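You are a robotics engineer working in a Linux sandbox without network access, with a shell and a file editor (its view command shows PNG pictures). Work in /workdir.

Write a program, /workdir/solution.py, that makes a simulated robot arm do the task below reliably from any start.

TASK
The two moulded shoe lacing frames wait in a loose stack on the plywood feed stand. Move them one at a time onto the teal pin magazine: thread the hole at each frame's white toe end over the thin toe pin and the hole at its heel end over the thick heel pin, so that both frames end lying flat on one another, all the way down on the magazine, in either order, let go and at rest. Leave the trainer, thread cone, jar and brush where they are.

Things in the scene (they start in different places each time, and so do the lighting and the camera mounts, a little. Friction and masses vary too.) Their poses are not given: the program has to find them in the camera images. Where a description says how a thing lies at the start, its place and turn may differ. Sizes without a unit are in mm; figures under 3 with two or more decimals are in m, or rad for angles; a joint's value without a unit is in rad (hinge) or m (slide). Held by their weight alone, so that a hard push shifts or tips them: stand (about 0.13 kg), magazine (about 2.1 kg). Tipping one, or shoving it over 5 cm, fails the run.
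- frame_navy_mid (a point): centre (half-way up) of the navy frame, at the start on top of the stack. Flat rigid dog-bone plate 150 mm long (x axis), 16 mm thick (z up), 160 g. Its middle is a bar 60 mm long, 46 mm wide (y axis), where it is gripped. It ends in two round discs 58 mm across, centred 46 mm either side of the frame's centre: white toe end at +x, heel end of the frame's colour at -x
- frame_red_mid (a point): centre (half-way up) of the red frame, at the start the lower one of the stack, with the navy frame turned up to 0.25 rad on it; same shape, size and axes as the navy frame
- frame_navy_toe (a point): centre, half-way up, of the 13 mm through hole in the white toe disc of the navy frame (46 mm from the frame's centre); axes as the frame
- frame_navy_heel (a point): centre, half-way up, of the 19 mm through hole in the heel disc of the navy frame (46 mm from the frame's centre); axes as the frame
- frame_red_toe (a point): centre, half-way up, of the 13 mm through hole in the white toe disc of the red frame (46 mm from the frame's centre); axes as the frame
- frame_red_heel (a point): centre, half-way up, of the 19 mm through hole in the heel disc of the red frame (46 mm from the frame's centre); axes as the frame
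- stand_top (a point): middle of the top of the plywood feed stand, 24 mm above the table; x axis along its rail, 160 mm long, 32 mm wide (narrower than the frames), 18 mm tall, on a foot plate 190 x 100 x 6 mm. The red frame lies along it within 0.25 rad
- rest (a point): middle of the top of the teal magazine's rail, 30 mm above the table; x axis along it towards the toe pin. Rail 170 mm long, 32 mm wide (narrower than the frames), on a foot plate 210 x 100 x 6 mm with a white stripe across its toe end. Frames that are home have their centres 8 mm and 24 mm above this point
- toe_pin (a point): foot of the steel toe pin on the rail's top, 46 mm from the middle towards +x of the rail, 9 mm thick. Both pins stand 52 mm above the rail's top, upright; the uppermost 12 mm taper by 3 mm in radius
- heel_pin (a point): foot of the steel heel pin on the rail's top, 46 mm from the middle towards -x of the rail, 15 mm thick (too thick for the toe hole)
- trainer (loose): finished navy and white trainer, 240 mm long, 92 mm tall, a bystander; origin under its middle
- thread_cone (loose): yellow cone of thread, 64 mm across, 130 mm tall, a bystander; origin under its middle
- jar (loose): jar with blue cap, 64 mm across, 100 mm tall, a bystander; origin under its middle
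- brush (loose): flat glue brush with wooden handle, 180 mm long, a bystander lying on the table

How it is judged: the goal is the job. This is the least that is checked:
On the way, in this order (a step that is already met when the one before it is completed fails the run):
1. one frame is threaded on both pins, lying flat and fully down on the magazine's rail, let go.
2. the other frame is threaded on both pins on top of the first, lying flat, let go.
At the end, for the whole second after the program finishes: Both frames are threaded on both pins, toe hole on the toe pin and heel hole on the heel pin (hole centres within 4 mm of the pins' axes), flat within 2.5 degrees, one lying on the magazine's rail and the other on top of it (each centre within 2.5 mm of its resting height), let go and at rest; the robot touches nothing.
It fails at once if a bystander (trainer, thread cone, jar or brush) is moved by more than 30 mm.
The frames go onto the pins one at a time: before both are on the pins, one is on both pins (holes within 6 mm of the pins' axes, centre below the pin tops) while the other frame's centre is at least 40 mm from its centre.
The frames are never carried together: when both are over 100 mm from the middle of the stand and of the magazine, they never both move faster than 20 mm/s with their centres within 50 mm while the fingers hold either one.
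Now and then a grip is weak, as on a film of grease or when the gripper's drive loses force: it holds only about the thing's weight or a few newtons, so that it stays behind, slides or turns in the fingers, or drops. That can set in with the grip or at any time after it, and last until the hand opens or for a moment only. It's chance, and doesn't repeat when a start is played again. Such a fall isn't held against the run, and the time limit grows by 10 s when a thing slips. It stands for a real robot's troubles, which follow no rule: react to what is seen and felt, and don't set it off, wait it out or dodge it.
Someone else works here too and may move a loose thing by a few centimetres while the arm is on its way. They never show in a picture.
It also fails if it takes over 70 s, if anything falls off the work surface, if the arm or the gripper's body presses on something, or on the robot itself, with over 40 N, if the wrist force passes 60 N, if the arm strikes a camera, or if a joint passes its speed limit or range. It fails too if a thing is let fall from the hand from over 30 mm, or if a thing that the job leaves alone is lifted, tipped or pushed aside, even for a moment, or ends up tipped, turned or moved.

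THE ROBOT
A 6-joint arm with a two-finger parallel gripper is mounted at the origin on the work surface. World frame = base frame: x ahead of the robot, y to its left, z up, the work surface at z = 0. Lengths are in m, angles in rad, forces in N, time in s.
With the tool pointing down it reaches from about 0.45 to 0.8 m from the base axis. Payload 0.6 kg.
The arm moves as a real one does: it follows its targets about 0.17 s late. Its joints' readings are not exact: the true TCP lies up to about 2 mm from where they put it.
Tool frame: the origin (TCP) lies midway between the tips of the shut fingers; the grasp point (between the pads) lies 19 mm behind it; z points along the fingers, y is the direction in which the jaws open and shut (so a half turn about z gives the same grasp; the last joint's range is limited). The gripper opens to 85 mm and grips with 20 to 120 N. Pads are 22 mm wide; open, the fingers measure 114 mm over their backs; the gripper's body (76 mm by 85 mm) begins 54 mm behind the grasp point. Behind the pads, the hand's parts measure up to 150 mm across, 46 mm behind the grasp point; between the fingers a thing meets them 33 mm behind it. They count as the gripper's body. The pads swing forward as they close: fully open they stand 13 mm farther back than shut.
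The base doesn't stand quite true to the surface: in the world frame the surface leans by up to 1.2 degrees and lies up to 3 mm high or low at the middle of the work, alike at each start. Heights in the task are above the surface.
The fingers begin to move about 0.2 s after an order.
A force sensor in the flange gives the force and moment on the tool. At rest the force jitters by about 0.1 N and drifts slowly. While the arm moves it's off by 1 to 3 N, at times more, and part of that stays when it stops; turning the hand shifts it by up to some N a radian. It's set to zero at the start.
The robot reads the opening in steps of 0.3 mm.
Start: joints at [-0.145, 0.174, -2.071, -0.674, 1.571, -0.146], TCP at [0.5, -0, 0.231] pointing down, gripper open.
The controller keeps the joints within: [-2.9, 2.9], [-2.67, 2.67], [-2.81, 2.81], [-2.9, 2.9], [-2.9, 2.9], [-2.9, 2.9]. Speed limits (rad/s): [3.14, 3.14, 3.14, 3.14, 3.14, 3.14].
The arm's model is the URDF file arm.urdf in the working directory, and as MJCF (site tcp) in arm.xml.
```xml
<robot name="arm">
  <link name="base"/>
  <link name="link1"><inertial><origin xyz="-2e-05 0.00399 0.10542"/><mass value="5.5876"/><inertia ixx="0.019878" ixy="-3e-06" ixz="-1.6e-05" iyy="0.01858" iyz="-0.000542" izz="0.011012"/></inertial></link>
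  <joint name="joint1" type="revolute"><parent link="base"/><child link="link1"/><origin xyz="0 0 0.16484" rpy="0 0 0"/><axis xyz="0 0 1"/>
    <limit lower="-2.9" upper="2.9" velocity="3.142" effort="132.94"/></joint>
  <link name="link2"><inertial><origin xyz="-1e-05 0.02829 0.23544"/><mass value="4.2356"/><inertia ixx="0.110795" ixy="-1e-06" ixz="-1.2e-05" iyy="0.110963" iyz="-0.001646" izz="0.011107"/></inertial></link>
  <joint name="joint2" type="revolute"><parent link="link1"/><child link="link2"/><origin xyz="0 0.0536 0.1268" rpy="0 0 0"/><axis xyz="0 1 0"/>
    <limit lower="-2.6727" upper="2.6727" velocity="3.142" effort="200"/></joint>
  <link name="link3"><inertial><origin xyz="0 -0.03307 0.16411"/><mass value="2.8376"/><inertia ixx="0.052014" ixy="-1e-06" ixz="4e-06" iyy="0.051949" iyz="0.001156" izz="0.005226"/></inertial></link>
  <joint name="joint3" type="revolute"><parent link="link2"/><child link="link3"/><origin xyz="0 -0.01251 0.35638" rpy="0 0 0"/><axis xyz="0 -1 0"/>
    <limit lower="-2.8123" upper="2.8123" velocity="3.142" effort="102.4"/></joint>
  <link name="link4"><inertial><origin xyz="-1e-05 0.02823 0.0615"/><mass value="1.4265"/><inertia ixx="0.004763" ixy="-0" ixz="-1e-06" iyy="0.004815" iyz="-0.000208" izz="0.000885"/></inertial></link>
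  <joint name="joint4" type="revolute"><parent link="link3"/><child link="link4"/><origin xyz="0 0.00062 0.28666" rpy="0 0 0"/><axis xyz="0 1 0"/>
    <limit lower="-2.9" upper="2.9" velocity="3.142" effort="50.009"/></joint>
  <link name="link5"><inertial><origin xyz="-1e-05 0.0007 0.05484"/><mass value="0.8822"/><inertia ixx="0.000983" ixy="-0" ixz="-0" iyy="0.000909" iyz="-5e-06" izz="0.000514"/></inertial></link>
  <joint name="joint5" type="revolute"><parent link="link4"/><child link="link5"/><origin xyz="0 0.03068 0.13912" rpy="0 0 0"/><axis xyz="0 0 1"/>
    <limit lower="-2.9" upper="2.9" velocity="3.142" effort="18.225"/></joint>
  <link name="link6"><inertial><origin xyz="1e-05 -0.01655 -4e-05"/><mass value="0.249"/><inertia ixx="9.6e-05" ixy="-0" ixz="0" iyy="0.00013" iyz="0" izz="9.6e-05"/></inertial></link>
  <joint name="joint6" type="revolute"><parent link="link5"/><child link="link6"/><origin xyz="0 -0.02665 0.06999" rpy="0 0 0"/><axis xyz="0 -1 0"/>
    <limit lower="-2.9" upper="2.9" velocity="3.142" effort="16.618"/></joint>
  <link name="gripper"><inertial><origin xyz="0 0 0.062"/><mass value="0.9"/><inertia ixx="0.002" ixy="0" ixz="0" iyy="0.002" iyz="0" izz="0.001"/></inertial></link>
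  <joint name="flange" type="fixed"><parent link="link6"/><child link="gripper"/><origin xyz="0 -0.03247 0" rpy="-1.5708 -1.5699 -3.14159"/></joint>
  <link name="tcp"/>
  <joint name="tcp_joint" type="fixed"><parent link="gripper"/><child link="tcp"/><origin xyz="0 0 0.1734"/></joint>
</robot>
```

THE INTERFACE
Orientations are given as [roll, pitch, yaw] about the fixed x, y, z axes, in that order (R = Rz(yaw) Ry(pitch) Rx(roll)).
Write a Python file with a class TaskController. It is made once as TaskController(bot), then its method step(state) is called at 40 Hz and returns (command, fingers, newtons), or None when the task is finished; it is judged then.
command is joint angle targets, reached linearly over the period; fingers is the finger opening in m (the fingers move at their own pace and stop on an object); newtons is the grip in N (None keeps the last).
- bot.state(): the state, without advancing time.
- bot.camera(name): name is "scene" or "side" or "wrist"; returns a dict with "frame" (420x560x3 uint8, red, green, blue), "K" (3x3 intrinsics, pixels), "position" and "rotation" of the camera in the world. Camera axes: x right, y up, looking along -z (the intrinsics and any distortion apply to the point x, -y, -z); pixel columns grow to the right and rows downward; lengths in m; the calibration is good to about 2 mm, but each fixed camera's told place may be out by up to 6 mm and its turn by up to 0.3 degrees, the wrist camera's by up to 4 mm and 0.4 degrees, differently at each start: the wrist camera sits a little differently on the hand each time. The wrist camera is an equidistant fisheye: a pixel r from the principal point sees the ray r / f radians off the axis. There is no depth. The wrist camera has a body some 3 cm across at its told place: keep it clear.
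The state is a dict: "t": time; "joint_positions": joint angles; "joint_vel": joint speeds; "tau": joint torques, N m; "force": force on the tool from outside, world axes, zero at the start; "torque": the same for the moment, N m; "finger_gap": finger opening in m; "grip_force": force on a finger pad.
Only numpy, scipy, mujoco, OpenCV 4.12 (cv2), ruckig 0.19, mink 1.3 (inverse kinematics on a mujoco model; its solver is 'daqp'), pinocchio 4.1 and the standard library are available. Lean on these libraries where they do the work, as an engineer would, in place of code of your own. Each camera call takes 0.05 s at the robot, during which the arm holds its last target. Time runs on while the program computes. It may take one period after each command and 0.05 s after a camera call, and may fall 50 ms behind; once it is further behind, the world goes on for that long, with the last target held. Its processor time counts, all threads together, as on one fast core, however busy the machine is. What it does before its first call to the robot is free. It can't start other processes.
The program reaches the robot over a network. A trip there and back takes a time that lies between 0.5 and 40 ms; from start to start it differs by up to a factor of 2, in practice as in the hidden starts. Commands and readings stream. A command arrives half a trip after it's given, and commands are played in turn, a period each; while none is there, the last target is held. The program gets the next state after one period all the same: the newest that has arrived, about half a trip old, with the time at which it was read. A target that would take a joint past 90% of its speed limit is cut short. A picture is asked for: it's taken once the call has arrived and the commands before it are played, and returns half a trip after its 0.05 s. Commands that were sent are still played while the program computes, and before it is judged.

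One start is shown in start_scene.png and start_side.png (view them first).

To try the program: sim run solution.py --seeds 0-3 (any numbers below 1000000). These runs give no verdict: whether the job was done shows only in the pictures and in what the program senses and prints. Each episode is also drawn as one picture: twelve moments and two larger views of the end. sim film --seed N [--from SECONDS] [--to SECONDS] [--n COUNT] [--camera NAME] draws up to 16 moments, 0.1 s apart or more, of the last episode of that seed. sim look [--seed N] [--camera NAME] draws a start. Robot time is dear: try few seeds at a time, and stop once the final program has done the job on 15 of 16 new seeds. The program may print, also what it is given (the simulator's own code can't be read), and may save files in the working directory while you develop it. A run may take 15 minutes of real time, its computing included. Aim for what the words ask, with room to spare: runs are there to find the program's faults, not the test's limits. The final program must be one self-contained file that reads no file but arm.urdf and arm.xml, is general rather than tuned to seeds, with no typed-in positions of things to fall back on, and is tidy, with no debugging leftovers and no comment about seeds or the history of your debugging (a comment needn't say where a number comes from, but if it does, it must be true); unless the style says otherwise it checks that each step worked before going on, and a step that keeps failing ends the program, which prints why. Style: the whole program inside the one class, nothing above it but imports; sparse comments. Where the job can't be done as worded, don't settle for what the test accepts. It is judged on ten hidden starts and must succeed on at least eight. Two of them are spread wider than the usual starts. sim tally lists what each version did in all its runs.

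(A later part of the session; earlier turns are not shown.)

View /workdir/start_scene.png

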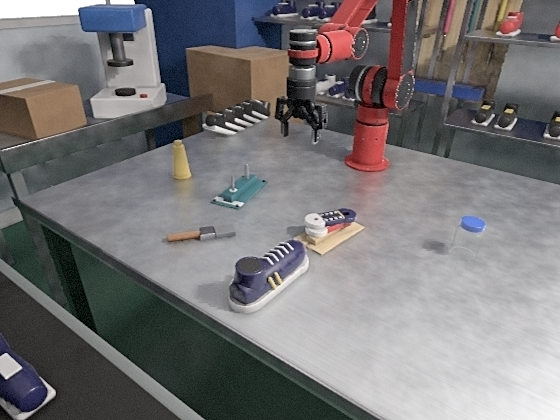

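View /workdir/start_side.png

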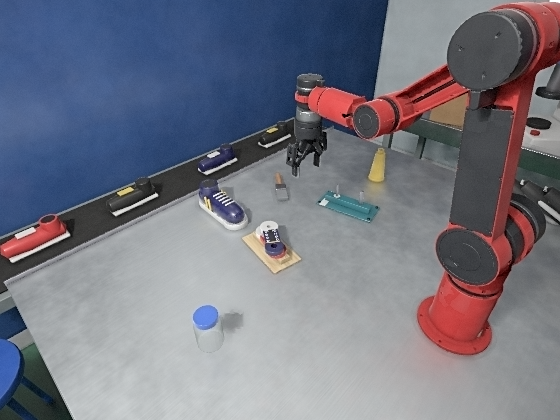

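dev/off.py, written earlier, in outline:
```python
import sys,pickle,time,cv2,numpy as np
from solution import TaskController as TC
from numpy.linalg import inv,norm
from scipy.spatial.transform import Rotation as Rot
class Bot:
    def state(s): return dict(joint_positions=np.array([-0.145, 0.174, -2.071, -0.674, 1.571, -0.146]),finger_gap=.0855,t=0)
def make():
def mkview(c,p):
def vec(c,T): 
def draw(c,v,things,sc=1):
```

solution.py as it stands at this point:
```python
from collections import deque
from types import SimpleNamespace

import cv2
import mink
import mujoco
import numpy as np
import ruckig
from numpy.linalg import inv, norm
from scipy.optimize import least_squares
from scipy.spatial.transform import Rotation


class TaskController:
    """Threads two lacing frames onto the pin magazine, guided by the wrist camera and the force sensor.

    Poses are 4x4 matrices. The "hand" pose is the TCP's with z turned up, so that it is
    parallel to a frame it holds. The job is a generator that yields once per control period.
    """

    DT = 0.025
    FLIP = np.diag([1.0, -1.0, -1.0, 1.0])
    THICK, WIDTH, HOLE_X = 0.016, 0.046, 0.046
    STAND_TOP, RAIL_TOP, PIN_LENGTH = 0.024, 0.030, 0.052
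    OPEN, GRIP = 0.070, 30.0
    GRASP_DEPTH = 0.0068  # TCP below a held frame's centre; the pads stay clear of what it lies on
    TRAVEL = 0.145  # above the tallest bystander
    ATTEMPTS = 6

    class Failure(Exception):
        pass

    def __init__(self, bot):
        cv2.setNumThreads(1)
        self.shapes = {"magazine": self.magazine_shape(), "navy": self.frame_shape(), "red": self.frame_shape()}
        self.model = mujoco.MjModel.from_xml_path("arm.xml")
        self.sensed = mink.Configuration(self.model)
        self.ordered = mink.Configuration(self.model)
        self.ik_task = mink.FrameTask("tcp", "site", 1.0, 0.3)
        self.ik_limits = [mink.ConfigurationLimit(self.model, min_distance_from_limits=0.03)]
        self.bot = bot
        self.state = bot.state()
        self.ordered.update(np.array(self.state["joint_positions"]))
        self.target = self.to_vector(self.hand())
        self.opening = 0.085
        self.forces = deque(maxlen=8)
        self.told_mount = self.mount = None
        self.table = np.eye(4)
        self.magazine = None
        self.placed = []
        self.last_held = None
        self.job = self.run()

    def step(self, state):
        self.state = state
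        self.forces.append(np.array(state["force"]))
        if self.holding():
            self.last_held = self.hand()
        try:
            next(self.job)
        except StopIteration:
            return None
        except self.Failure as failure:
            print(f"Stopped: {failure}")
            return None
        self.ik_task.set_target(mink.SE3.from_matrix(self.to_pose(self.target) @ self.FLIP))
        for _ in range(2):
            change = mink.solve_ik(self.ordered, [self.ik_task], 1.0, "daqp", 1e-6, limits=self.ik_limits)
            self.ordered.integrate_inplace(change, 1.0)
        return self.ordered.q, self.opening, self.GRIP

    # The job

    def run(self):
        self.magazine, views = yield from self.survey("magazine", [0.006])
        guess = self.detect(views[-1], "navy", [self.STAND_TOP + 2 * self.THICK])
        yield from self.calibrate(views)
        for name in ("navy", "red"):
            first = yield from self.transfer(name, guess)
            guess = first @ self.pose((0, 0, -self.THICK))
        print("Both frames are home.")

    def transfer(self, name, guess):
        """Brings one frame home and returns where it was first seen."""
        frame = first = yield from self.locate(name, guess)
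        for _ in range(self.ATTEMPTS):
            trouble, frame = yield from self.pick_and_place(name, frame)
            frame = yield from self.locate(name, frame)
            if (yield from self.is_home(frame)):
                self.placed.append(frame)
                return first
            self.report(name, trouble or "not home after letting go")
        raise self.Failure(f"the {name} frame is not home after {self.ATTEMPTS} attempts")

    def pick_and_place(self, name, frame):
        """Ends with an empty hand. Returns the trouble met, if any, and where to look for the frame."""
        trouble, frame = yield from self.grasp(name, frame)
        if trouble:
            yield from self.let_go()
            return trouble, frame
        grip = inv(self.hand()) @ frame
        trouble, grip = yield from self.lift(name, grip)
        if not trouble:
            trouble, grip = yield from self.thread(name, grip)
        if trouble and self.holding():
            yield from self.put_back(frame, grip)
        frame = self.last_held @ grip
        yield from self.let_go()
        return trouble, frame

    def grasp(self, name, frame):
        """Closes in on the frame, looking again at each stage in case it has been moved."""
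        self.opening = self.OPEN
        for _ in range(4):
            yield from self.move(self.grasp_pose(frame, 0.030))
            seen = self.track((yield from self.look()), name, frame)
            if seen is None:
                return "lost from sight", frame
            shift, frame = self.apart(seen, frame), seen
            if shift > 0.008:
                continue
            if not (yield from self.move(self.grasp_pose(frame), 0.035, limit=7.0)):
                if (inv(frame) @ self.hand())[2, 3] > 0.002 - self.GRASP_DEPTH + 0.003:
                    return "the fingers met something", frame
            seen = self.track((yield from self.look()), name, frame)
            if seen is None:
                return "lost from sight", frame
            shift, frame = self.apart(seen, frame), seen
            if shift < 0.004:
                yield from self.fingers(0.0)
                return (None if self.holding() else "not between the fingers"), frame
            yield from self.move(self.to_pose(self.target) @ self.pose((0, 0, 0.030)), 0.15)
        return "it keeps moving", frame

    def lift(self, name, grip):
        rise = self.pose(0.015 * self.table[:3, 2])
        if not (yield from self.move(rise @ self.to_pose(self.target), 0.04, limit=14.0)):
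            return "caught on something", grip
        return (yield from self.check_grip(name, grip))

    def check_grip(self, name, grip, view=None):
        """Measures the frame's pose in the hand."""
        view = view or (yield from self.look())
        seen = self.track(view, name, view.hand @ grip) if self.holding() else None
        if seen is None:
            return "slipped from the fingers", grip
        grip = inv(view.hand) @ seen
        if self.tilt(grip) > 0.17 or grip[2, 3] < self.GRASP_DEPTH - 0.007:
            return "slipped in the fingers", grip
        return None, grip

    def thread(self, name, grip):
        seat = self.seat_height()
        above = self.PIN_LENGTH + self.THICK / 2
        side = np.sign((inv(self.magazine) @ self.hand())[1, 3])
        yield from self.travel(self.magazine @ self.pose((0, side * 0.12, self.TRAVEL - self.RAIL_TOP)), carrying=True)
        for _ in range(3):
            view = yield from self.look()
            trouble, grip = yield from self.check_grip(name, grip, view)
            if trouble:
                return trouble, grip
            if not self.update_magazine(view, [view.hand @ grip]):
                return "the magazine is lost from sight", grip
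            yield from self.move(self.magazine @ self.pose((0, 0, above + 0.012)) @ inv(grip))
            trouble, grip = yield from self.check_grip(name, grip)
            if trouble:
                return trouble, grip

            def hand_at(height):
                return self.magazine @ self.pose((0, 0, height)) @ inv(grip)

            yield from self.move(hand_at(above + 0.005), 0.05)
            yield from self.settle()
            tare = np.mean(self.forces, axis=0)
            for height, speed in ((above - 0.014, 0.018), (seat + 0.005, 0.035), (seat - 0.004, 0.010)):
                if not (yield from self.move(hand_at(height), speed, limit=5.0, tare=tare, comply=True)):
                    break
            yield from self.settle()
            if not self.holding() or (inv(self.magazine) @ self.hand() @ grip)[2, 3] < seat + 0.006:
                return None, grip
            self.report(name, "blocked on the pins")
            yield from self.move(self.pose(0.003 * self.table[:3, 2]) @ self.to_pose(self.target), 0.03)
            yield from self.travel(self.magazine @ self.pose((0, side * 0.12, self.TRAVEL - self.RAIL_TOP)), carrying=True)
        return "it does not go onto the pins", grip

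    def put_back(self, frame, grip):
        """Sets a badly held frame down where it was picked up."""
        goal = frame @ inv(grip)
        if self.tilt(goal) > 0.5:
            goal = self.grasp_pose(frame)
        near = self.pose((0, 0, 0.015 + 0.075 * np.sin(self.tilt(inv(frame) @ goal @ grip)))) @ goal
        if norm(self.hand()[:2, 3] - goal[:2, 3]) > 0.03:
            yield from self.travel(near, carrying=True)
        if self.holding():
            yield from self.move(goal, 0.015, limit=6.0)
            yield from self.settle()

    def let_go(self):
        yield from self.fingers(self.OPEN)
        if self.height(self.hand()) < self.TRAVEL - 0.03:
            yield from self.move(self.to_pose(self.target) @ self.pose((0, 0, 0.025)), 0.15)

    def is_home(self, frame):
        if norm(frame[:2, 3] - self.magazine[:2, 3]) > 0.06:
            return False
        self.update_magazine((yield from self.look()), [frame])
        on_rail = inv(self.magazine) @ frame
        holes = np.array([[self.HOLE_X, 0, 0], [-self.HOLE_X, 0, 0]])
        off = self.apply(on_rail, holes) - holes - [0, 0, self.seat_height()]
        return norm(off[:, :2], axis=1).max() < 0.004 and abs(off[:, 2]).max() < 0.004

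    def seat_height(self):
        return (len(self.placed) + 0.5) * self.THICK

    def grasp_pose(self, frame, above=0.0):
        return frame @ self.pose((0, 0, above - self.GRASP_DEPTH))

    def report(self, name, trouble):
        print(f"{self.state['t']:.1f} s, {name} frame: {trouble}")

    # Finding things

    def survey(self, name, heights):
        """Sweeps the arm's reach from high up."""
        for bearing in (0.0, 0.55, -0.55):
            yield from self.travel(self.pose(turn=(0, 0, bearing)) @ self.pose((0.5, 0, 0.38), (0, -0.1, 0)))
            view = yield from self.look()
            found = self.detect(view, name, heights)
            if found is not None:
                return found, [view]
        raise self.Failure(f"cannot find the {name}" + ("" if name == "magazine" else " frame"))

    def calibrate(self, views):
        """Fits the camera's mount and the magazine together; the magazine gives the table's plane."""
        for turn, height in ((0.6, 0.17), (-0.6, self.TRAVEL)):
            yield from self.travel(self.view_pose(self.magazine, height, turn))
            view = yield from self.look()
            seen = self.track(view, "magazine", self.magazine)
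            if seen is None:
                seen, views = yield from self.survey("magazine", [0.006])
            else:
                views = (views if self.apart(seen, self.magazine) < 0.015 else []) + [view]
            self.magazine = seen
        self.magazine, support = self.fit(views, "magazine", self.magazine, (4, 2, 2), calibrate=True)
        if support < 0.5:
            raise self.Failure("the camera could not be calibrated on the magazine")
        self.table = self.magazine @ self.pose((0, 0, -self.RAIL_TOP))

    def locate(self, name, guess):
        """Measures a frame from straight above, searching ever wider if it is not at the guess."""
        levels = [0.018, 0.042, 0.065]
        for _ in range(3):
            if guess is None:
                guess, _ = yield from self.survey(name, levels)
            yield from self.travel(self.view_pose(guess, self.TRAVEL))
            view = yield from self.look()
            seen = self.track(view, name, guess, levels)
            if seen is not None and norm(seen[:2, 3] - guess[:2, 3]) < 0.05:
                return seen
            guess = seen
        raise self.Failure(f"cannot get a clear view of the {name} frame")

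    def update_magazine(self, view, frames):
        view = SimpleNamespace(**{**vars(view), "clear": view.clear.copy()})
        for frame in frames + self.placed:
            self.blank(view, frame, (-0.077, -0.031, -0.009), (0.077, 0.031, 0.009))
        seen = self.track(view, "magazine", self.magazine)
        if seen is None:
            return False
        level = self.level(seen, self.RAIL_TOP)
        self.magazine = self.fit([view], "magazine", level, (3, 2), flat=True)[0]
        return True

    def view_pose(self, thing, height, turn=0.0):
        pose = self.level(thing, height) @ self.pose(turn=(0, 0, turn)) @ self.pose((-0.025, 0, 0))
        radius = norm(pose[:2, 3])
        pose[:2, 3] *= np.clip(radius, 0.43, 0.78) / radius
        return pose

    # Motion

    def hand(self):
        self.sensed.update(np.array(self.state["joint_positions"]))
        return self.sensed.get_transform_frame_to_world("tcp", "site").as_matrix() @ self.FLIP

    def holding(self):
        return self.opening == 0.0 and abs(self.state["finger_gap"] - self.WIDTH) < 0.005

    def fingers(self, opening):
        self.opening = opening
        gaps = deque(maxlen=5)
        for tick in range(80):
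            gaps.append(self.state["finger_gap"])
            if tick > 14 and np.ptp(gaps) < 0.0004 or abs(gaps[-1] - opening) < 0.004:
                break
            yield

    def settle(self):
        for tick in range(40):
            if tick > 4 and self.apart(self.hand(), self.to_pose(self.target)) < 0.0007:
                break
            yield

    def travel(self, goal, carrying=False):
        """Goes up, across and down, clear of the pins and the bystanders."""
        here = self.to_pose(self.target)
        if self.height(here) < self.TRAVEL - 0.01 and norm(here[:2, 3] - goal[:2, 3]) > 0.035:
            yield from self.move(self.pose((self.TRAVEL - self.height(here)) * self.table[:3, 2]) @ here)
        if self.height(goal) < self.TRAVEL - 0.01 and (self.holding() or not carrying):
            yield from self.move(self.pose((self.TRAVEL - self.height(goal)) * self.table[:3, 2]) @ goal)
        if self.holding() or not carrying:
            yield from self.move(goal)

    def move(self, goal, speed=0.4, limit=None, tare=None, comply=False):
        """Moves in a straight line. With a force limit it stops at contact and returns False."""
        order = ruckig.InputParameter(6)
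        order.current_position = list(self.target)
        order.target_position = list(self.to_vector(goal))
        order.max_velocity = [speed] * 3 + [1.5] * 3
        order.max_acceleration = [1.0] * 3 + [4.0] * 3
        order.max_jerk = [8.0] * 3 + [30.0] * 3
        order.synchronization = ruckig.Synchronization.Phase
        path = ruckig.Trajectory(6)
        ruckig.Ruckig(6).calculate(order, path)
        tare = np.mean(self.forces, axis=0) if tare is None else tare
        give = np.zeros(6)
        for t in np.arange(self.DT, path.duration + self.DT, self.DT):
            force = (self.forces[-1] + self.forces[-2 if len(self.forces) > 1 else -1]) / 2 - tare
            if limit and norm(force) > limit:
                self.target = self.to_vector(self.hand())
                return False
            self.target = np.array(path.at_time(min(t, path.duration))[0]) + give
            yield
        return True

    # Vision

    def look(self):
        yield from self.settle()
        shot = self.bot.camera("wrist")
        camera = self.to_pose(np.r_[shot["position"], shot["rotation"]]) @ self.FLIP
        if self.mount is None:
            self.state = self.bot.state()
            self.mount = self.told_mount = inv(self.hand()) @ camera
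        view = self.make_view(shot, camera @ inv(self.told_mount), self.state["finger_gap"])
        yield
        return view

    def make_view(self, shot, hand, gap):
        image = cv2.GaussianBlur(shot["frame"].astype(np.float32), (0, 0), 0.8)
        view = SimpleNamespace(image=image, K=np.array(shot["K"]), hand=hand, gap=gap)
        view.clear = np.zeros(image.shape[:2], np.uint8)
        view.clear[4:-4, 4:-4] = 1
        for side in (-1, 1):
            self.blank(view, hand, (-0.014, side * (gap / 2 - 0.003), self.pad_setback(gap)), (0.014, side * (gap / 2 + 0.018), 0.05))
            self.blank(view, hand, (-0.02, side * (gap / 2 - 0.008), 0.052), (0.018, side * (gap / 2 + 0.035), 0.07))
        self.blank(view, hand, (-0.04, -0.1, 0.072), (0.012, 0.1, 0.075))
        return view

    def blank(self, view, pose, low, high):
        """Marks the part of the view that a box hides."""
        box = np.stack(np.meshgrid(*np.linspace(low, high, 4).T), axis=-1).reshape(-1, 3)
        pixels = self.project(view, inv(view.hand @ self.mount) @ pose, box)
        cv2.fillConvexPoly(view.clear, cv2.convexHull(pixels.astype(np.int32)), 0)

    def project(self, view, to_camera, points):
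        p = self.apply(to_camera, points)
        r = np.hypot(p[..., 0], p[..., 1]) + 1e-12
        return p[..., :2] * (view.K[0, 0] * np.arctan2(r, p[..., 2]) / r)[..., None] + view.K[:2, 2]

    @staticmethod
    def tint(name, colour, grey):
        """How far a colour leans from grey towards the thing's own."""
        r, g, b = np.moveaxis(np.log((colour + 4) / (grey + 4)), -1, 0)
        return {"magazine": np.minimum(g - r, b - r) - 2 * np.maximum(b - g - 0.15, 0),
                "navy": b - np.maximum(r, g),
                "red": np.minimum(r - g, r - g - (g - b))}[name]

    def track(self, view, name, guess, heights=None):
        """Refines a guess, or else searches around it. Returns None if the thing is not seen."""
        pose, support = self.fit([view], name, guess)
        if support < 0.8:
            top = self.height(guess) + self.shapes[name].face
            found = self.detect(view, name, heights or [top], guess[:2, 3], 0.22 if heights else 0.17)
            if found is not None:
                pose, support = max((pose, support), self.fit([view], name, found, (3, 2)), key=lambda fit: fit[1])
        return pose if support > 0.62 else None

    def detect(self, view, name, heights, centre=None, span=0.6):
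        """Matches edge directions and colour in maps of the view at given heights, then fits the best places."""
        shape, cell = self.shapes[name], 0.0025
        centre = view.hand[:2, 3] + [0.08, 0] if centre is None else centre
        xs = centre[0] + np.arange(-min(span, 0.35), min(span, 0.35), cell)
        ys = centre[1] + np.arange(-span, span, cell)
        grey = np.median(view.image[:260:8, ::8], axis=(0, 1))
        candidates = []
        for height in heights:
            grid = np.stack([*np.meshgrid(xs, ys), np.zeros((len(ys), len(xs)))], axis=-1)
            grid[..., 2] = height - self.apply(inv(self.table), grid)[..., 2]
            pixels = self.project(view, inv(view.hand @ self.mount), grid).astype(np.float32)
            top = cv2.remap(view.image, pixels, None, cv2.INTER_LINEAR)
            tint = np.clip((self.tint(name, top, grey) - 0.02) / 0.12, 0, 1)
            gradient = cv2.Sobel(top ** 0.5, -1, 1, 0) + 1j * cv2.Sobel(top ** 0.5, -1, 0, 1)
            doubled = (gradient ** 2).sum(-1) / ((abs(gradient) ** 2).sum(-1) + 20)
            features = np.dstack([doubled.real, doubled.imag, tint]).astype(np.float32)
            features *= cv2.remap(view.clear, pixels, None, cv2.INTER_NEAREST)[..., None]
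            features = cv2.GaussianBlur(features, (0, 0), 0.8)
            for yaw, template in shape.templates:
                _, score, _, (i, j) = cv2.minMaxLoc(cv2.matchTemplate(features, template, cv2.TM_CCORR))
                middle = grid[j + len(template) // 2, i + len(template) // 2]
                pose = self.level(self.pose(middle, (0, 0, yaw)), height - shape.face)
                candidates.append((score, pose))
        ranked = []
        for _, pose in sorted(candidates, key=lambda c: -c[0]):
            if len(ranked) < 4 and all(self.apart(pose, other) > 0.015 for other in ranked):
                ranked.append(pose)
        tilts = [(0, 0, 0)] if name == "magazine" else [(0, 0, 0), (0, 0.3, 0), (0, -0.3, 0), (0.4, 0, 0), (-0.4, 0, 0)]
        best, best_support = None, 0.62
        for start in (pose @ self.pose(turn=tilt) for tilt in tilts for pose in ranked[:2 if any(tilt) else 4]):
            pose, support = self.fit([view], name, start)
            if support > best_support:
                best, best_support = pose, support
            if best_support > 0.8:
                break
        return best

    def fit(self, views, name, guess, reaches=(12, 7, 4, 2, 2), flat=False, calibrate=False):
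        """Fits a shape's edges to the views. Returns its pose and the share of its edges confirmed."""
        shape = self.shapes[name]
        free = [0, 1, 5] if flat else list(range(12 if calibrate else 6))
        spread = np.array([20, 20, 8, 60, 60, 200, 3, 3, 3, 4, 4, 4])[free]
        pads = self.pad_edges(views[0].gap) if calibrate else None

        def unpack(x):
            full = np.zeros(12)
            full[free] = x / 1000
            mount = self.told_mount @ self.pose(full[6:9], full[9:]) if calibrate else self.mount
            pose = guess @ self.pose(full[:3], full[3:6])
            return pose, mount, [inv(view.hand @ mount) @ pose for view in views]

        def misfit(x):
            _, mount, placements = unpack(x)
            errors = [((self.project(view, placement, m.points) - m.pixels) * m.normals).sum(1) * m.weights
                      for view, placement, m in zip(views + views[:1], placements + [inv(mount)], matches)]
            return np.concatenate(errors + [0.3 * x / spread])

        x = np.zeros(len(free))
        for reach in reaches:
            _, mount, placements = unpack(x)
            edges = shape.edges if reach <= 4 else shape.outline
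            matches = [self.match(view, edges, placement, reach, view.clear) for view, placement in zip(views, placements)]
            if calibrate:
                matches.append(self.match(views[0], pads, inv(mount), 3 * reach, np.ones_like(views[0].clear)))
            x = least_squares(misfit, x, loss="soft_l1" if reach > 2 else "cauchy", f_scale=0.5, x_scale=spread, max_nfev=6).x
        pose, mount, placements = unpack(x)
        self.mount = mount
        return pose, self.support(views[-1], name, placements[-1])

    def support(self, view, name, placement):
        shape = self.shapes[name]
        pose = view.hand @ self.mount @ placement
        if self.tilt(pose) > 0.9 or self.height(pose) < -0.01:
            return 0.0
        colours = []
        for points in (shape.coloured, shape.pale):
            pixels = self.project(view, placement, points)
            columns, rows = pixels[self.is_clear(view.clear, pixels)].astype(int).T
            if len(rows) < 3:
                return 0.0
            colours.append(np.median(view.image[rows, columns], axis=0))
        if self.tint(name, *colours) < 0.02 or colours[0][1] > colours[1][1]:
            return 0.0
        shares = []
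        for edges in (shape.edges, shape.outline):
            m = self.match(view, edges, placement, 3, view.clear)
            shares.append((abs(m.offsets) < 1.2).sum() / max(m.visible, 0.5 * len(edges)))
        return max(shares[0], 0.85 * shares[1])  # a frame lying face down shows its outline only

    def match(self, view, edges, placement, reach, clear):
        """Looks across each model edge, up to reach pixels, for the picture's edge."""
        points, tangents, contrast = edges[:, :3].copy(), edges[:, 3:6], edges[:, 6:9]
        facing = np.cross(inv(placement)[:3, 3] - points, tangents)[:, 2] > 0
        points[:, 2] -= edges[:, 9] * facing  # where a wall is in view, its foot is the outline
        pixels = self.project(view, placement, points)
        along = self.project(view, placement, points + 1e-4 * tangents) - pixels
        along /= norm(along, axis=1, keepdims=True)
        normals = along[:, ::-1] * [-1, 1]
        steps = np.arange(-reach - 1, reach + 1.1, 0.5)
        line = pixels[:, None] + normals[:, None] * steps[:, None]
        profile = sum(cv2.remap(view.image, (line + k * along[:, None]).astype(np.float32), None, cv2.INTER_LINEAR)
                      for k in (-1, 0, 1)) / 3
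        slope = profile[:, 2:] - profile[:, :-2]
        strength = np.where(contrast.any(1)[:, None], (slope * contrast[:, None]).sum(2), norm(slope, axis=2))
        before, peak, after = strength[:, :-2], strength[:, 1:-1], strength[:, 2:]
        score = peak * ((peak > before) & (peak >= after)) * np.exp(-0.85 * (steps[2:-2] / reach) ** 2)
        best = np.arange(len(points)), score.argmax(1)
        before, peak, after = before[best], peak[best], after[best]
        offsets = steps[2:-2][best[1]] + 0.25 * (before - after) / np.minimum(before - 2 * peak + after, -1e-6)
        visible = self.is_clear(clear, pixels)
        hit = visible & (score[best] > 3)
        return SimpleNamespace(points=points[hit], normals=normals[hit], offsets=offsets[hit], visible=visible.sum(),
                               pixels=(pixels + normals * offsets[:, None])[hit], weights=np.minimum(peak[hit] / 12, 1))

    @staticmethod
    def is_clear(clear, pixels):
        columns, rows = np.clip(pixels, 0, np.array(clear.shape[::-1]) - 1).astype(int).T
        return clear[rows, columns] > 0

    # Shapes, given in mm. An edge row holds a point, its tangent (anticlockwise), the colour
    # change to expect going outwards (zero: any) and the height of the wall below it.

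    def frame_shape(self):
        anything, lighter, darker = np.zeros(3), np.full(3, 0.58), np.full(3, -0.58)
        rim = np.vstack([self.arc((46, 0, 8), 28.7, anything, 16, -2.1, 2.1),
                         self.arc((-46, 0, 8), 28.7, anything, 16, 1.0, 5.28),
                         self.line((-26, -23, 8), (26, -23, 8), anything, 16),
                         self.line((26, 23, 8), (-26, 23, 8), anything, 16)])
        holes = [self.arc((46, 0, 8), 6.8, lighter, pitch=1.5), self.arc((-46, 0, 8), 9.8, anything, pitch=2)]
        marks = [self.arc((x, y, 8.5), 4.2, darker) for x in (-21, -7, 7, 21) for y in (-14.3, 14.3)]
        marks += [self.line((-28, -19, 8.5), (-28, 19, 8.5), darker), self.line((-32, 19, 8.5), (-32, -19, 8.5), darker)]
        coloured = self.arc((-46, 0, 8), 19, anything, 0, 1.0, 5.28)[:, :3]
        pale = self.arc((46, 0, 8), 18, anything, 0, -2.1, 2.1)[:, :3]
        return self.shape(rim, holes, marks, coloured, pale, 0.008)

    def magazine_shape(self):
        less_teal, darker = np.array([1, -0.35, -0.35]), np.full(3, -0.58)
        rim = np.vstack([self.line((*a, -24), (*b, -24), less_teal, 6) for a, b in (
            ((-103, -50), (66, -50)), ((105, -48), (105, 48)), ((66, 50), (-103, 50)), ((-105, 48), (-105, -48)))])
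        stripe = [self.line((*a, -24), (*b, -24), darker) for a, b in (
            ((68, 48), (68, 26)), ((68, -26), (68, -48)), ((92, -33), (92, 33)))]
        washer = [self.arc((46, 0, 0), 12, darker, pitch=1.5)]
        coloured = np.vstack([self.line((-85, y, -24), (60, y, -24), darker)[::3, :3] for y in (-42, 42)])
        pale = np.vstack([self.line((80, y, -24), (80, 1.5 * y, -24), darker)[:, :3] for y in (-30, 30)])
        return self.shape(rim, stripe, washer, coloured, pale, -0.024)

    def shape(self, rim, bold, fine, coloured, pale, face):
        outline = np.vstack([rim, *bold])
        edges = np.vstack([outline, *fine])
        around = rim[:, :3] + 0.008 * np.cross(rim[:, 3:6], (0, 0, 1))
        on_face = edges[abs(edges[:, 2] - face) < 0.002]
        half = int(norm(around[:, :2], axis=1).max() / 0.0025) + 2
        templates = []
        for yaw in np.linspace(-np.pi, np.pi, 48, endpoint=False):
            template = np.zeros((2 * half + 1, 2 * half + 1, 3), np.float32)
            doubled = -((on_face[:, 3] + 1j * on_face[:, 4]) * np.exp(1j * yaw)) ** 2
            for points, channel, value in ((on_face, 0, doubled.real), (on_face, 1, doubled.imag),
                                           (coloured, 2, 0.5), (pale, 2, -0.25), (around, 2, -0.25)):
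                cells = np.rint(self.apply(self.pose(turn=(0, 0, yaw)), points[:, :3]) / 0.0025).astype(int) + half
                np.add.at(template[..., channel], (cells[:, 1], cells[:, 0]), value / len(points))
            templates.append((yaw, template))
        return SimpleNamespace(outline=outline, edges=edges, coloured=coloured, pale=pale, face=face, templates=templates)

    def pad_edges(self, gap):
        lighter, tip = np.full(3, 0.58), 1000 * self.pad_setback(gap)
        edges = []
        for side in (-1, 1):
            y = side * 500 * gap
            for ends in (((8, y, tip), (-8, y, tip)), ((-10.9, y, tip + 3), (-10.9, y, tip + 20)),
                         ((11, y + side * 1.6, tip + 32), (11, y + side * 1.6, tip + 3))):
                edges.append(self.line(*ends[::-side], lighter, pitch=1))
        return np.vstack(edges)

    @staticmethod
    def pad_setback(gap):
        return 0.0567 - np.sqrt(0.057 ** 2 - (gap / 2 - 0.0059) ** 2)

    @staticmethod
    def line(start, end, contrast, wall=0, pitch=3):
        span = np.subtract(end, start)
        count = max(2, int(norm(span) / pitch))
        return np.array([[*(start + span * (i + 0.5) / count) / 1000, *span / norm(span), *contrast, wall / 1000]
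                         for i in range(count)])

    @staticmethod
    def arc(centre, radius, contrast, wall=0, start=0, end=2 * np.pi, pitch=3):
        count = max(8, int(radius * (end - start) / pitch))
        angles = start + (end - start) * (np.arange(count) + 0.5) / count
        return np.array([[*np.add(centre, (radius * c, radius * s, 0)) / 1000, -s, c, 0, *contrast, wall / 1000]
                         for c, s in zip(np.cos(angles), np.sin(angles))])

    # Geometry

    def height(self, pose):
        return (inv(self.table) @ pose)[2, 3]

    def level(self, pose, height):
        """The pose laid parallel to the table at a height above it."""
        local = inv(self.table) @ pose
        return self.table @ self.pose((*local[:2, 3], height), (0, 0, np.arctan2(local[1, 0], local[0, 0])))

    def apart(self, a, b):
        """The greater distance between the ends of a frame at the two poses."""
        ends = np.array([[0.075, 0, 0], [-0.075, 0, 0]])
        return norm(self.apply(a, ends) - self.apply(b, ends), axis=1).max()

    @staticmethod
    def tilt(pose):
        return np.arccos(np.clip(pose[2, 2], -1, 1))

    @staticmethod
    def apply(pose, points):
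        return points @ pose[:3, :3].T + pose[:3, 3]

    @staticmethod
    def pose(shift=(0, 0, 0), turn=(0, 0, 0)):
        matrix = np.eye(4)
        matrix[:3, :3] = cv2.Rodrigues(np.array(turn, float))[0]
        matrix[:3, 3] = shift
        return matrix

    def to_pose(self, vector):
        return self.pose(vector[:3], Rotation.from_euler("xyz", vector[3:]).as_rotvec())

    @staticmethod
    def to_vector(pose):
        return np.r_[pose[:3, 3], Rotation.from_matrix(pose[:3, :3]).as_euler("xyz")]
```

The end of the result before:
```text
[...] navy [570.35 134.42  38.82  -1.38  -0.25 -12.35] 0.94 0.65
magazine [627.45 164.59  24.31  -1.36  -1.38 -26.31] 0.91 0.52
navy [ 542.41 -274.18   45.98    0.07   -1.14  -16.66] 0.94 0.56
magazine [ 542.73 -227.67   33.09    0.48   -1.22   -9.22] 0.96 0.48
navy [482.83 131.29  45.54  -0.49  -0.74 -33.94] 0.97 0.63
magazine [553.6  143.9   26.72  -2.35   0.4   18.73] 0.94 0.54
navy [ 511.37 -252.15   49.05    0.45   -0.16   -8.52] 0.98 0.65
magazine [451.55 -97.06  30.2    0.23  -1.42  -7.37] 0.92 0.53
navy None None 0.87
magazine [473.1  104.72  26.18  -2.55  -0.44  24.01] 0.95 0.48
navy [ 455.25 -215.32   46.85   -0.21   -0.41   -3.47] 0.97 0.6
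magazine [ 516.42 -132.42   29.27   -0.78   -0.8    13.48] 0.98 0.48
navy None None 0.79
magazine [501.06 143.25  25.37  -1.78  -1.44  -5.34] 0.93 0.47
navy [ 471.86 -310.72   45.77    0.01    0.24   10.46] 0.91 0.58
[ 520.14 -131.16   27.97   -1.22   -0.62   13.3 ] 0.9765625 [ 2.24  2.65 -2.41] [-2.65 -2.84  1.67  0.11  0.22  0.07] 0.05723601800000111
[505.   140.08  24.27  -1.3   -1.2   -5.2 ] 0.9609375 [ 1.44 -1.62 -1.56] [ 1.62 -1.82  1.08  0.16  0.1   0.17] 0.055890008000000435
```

```bash
cd /workdir; cat > dev/t1.py <<'E'
import sys; sys.path.insert(0,'dev')
from off import *
c=make(); pics,_=pickle.load(open('data/c_1.pkl','rb'))
for i in (2,3,9,10,13):
    v=mkview(c,pics[i]); T,s=c.fit([v],'navy',c.pose((.4947,.1916,.042),(0,0,-.118)))
    pl=inv(v.hand@c.mount)@T; col=[]
    for P in (c.shapes['navy'].coloured,c.shapes['navy'].pale):
        px=c.project(v,pl,P); u,w=px[c.is_clear(v.clear,px)].astype(int).T; col.append(np.median(v.image[w,u],axis=0))
    print(vec(c,T),s,col,c.tint('navy',*col))
E
python dev/t1.py
cat > dev/tail.py <<'E'


import pickle, os, time
Base = TaskController
class TaskController(Base):
    def __init__(s, bot):
        s.pics=[]; s.log=[]; s.fits=[]
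        super().__init__(bot)
    def v6(s,T):
        v=s.to_vector(T); return np.round(np.r_[v[:3]*1e3,np.degrees(v[3:])],1).tolist()
    def make_view(s,shot,hand,gap):
        s.pics.append(dict(shot,st=s.state,mount=s.mount,table=s.table,magazine=s.magazine)); v=super().make_view(shot,hand,gap); v.i=len(s.pics)-1; return v
    def track(s,view,name,guess,heights=None):
        t=time.process_time(); T=super().track(view,name,guess,heights)
        s.fits.append((view.i,name,guess,T))
        if T is None: print(f"{s.state['t']:.1f} #{view.i} {name} NONE")
        else: print(f"{s.state['t']:.1f} #{view.i} {name}",s.v6(T),'hand',s.v6(inv(view.hand)@T),round(s.support(view,name,inv(view.hand@s.mount)@T),2),round(time.process_time()-t,2))
        return T
    def update_magazine(s,view,frames):
        r=super().update_magazine(view,frames); print('   mag',s.v6(s.magazine),[s.v6(inv(s.magazine)@f) for f in frames]); return r
    def calibrate(s,views):
        yield from super().calibrate(views); print('   cal',s.v6(s.magazine),s.v6(inv(s.told_mount)@s.mount))
    def step(s,st):
        r=super().step(st)
        s.log.append((st,s.target.copy(),s.to_vector(s.hand()),s.opening))
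        if r is None or (st['t']>66 and len(s.log)%80==0):
            if not hasattr(s,'fn'): s.fn=f'data/r_{len(os.listdir("data"))}.pkl'
            pickle.dump((s.pics,s.log,s.fits),open(s.fn,'wb')); print(s.fn)
        return r
E
cat > dev/go.sh <<'E'
cd /workdir; cat solution.py dev/tail.py $2 > dev/dbg.py; sim run dev/dbg.py --seeds $1
E
```

```text
[492.39 203.76  31.51  42.71  11.78   1.08] 0.55 [array([118.74, 118.17, 120.37], dtype=float32), array([147.14, 146.18, 141.56], dtype=float32)] 0.04902044
[493.92 219.19   0.14  16.55   1.47 -15.64] 0.0 [array([140.1 , 124.99, 102.26], dtype=float32), array([149.85, 148.64, 143.98], dtype=float32)] -0.26568773
[496.11 188.29  43.28  -0.39  -0.68  -6.97] 0.9423076923076923 [array([50.19, 49.41, 62.32], dtype=float32), array([129.58, 128.47, 124.26], dtype=float32)] 0.24264604
[496.53 187.81  43.69  -1.35  -0.63  -6.91] 0.9545454545454546 [array([46.26, 46.06, 59.65], dtype=float32), array([132.67, 131.82, 127.48], dtype=float32)] 0.27274603
[495.43 191.22  43.39  -0.39   0.26  -6.71] 0.9597701149425287 [array([71.48, 71.06, 81.61], dtype=float32), array([152.53, 151.44, 146.76], dtype=float32)] 0.16206598
```

```bash
cd /workdir; python - <<'E'
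s=open('solution.py').read()
def rep(a,b):
    global s
    assert s.count(a)==1,a
    s=s.replace(a,b)
rep('''        pose, support = self.fit([view], name, guess)
        if support < 0.8:
''','''        pose, support = self.refine(view, name, guess)
        if support < self.SURE:
''')
rep('''        return pose if support > 0.62 else None
''','''        return pose if support > self.PLAUSIBLE else None

    def refine(self, view, name, guess):
        """Tries ever bolder fits until one is confirmed."""
        best = guess, 0.0
        for reaches, flat in (((), False), ((10, 6), True), ((12, 8, 5), False)):
            start = self.fit([view], name, guess, reaches, flat)[0] if reaches else guess
            best = max(best, self.fit([view], name, start, (4, 3, 2, 2)), key=lambda fit: fit[1])
            if best[1] > self.SURE:
                break
        return best
''')
rep("reaches=(12, 7, 4, 2, 2), flat","reaches, flat")
rep("None, 0.62","None, self.PLAUSIBLE")
rep("best_support > 0.8","best_support > self.SURE")
rep("pose, support = self.fit([view], name, start)\n            if support > best","pose, support = self.refine(view, name, start)\n            if support > best")
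rep("    ATTEMPTS = 6\n","    ATTEMPTS = 6\n    PLAUSIBLE, SURE = 0.65, 0.82  # shares of a shape's edges found in the picture\n")
rep("(inv(frame) @ self.hand())[2, 3] > 0.002 - self.GRASP_DEPTH + 0.003","(inv(frame) @ self.hand())[2, 3] > 0.005 - self.GRASP_DEPTH")
open('solution.py','w').write(s)
E
OMP_NUM_THREADS=1 python dev/off.py | grep navy; sh dev/go.sh 0
```

```text
navy [494.76 191.42  42.26  -0.85  -0.13  -6.82] 0.95 0.57
navy [ 472.9  -309.24   48.95    0.01   -0.33   10.8 ] 0.93 0.58
navy [569.95 156.76  40.54  -0.95  -0.43 -11.97] 0.95 0.58
navy [ 507.85 -269.96   49.37    0.16   -0.61   -2.79] 0.95 0.6
navy [570.35 134.44  38.79  -1.31  -0.23 -12.32] 0.94 0.61
navy [ 542.41 -274.19   45.96    0.08   -1.13  -16.66] 0.94 0.6
navy [482.84 131.28  45.55  -0.52  -0.76 -33.94] 0.97 0.61
navy [ 511.37 -252.15   49.06    0.44   -0.16   -8.52] 0.98 0.58
navy None None 1.37
navy [ 455.22 -215.36   46.79   -0.23   -0.41   -3.46] 0.97 0.6
navy None None 1.46
navy [ 471.88 -310.68   45.82   -0.02    0.21   10.46] 0.91 0.61
seed 0: ran (31.51 s, 6.73 s of it while the program computed)
  peaks (forces smoothed over 0.04 s; joint_speed as a share of its limit): {'wrist_N': 1.43, 'joint_speed': 0.57}
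  printed:
    4.5 #1 magazine [519.2, -134.1, 30.8, -0.7, -0.3, 13.3] hand [25.0, -3.4, -139.8, -0.6, -0.3, -34.4] 1.0 0.01
    6.2 #2 magazine [517.1, -131.5, 30.7, -1.4, -0.6, 13.3] hand [21.8, 2.0, -114.6, -1.4, -0.6, 34.3] 1.0 0.02
       cal [519.9, -131.0, 28.3, -1.4, -0.6, 13.5] [-3.0, -2.9, 1.5, 0.1, 0.3, -0.1]
    8.1 #3 navy [498.8, 189.6, 40.1, -1.2, -0.5, -6.7] hand [30.2, -1.2, -96.3, -0.1, 0.6, -0.5] 0.98 0.05
    9.3 #4 navy NONE
    11.7 #5 navy [498.8, 189.6, 40.1, -1.5, -0.4, -6.7] hand [25.0, 0.1, -95.6, -0.4, 0.6, 0.0] 0.96 0.02
    11.7 s, navy frame: lost from sight
    12.9 #6 navy NONE
    15.4 #7 navy [498.8, 189.6, 40.2, -1.6, -0.4, -6.7] hand [25.0, 0.2, -95.6, -0.5, 0.6, 0.0] 0.97 0.02
    15.4 s, navy frame: lost from sight
    16.6 #8 navy NONE
    19.0 #9 navy [498.8, 189.6, 40.2, -1.7, -0.5, -6.8] hand [25.0, 0.2, -95.5, -0.6, 0.6, -0.1] 0.96 0.02
    19.0 s, navy frame: lost from sight
    20.2 #10 navy NONE
    22.8 #11 navy [498.8, 189.6, 40.2, -1.7, -0.4, -6.7] hand [25.0, 0.2, -95.5, -0.6, 0.6, 0.0] 0.98 0.01
    22.8 s, navy frame: lost from sight
    24.0 #12 navy NONE
    26.4 #13 navy [498.8, 189.6, 40.2, -1.7, -0.4, -6.8] hand [25.0, 0.2, -95.6, -0.6, 0.6, -0.0] 0.97 0.02
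    26.4 s, navy frame: lost from sight
    27.7 #14 navy NONE
    30.2 #15 navy [498.8, 189.6, 40.3, -1.8, -0.5, -6.8] hand [25.0, 0.2, -95.5, -0.6, 0.6, -0.0] 0.97 0.02
    30.2 s, navy frame: lost from sight
    Stopped: the navy frame is not home after 6 attempts
    data/r_3.pkl
seed 0 drawn, picture: /workdir/pics/film_4_0.png
1 run
```

```bash
cd /workdir; cat > dev/show.py <<'E'
import sys; sys.path.insert(0,'dev')
from off import *
c=make(); pics,log,fits=pickle.load(open(sys.argv[1],'rb')); ims=[]
sc=int(sys.argv[3]) if len(sys.argv)>3 else 1
for i in map(int,sys.argv[2].split(',')):
    p=pics[i]; c.mount=p['mount']; c.table=p['table']; v=mkview(c,p)
    im=draw(c,v,[(n,T if T is not None else g) for j,n,g,T in fits if j==i],sc); cv2.putText(im,f"{i} t={p['st']['t']:.1f}",(5,20),0,.6,(0,255,255),2); ims.append(im)
mont(ims,w=3 if sc==1 else 2)
E
python dev/show.py data/r_3.pkl 0,1,2,3,4,5
```

View /workdir/m1.png

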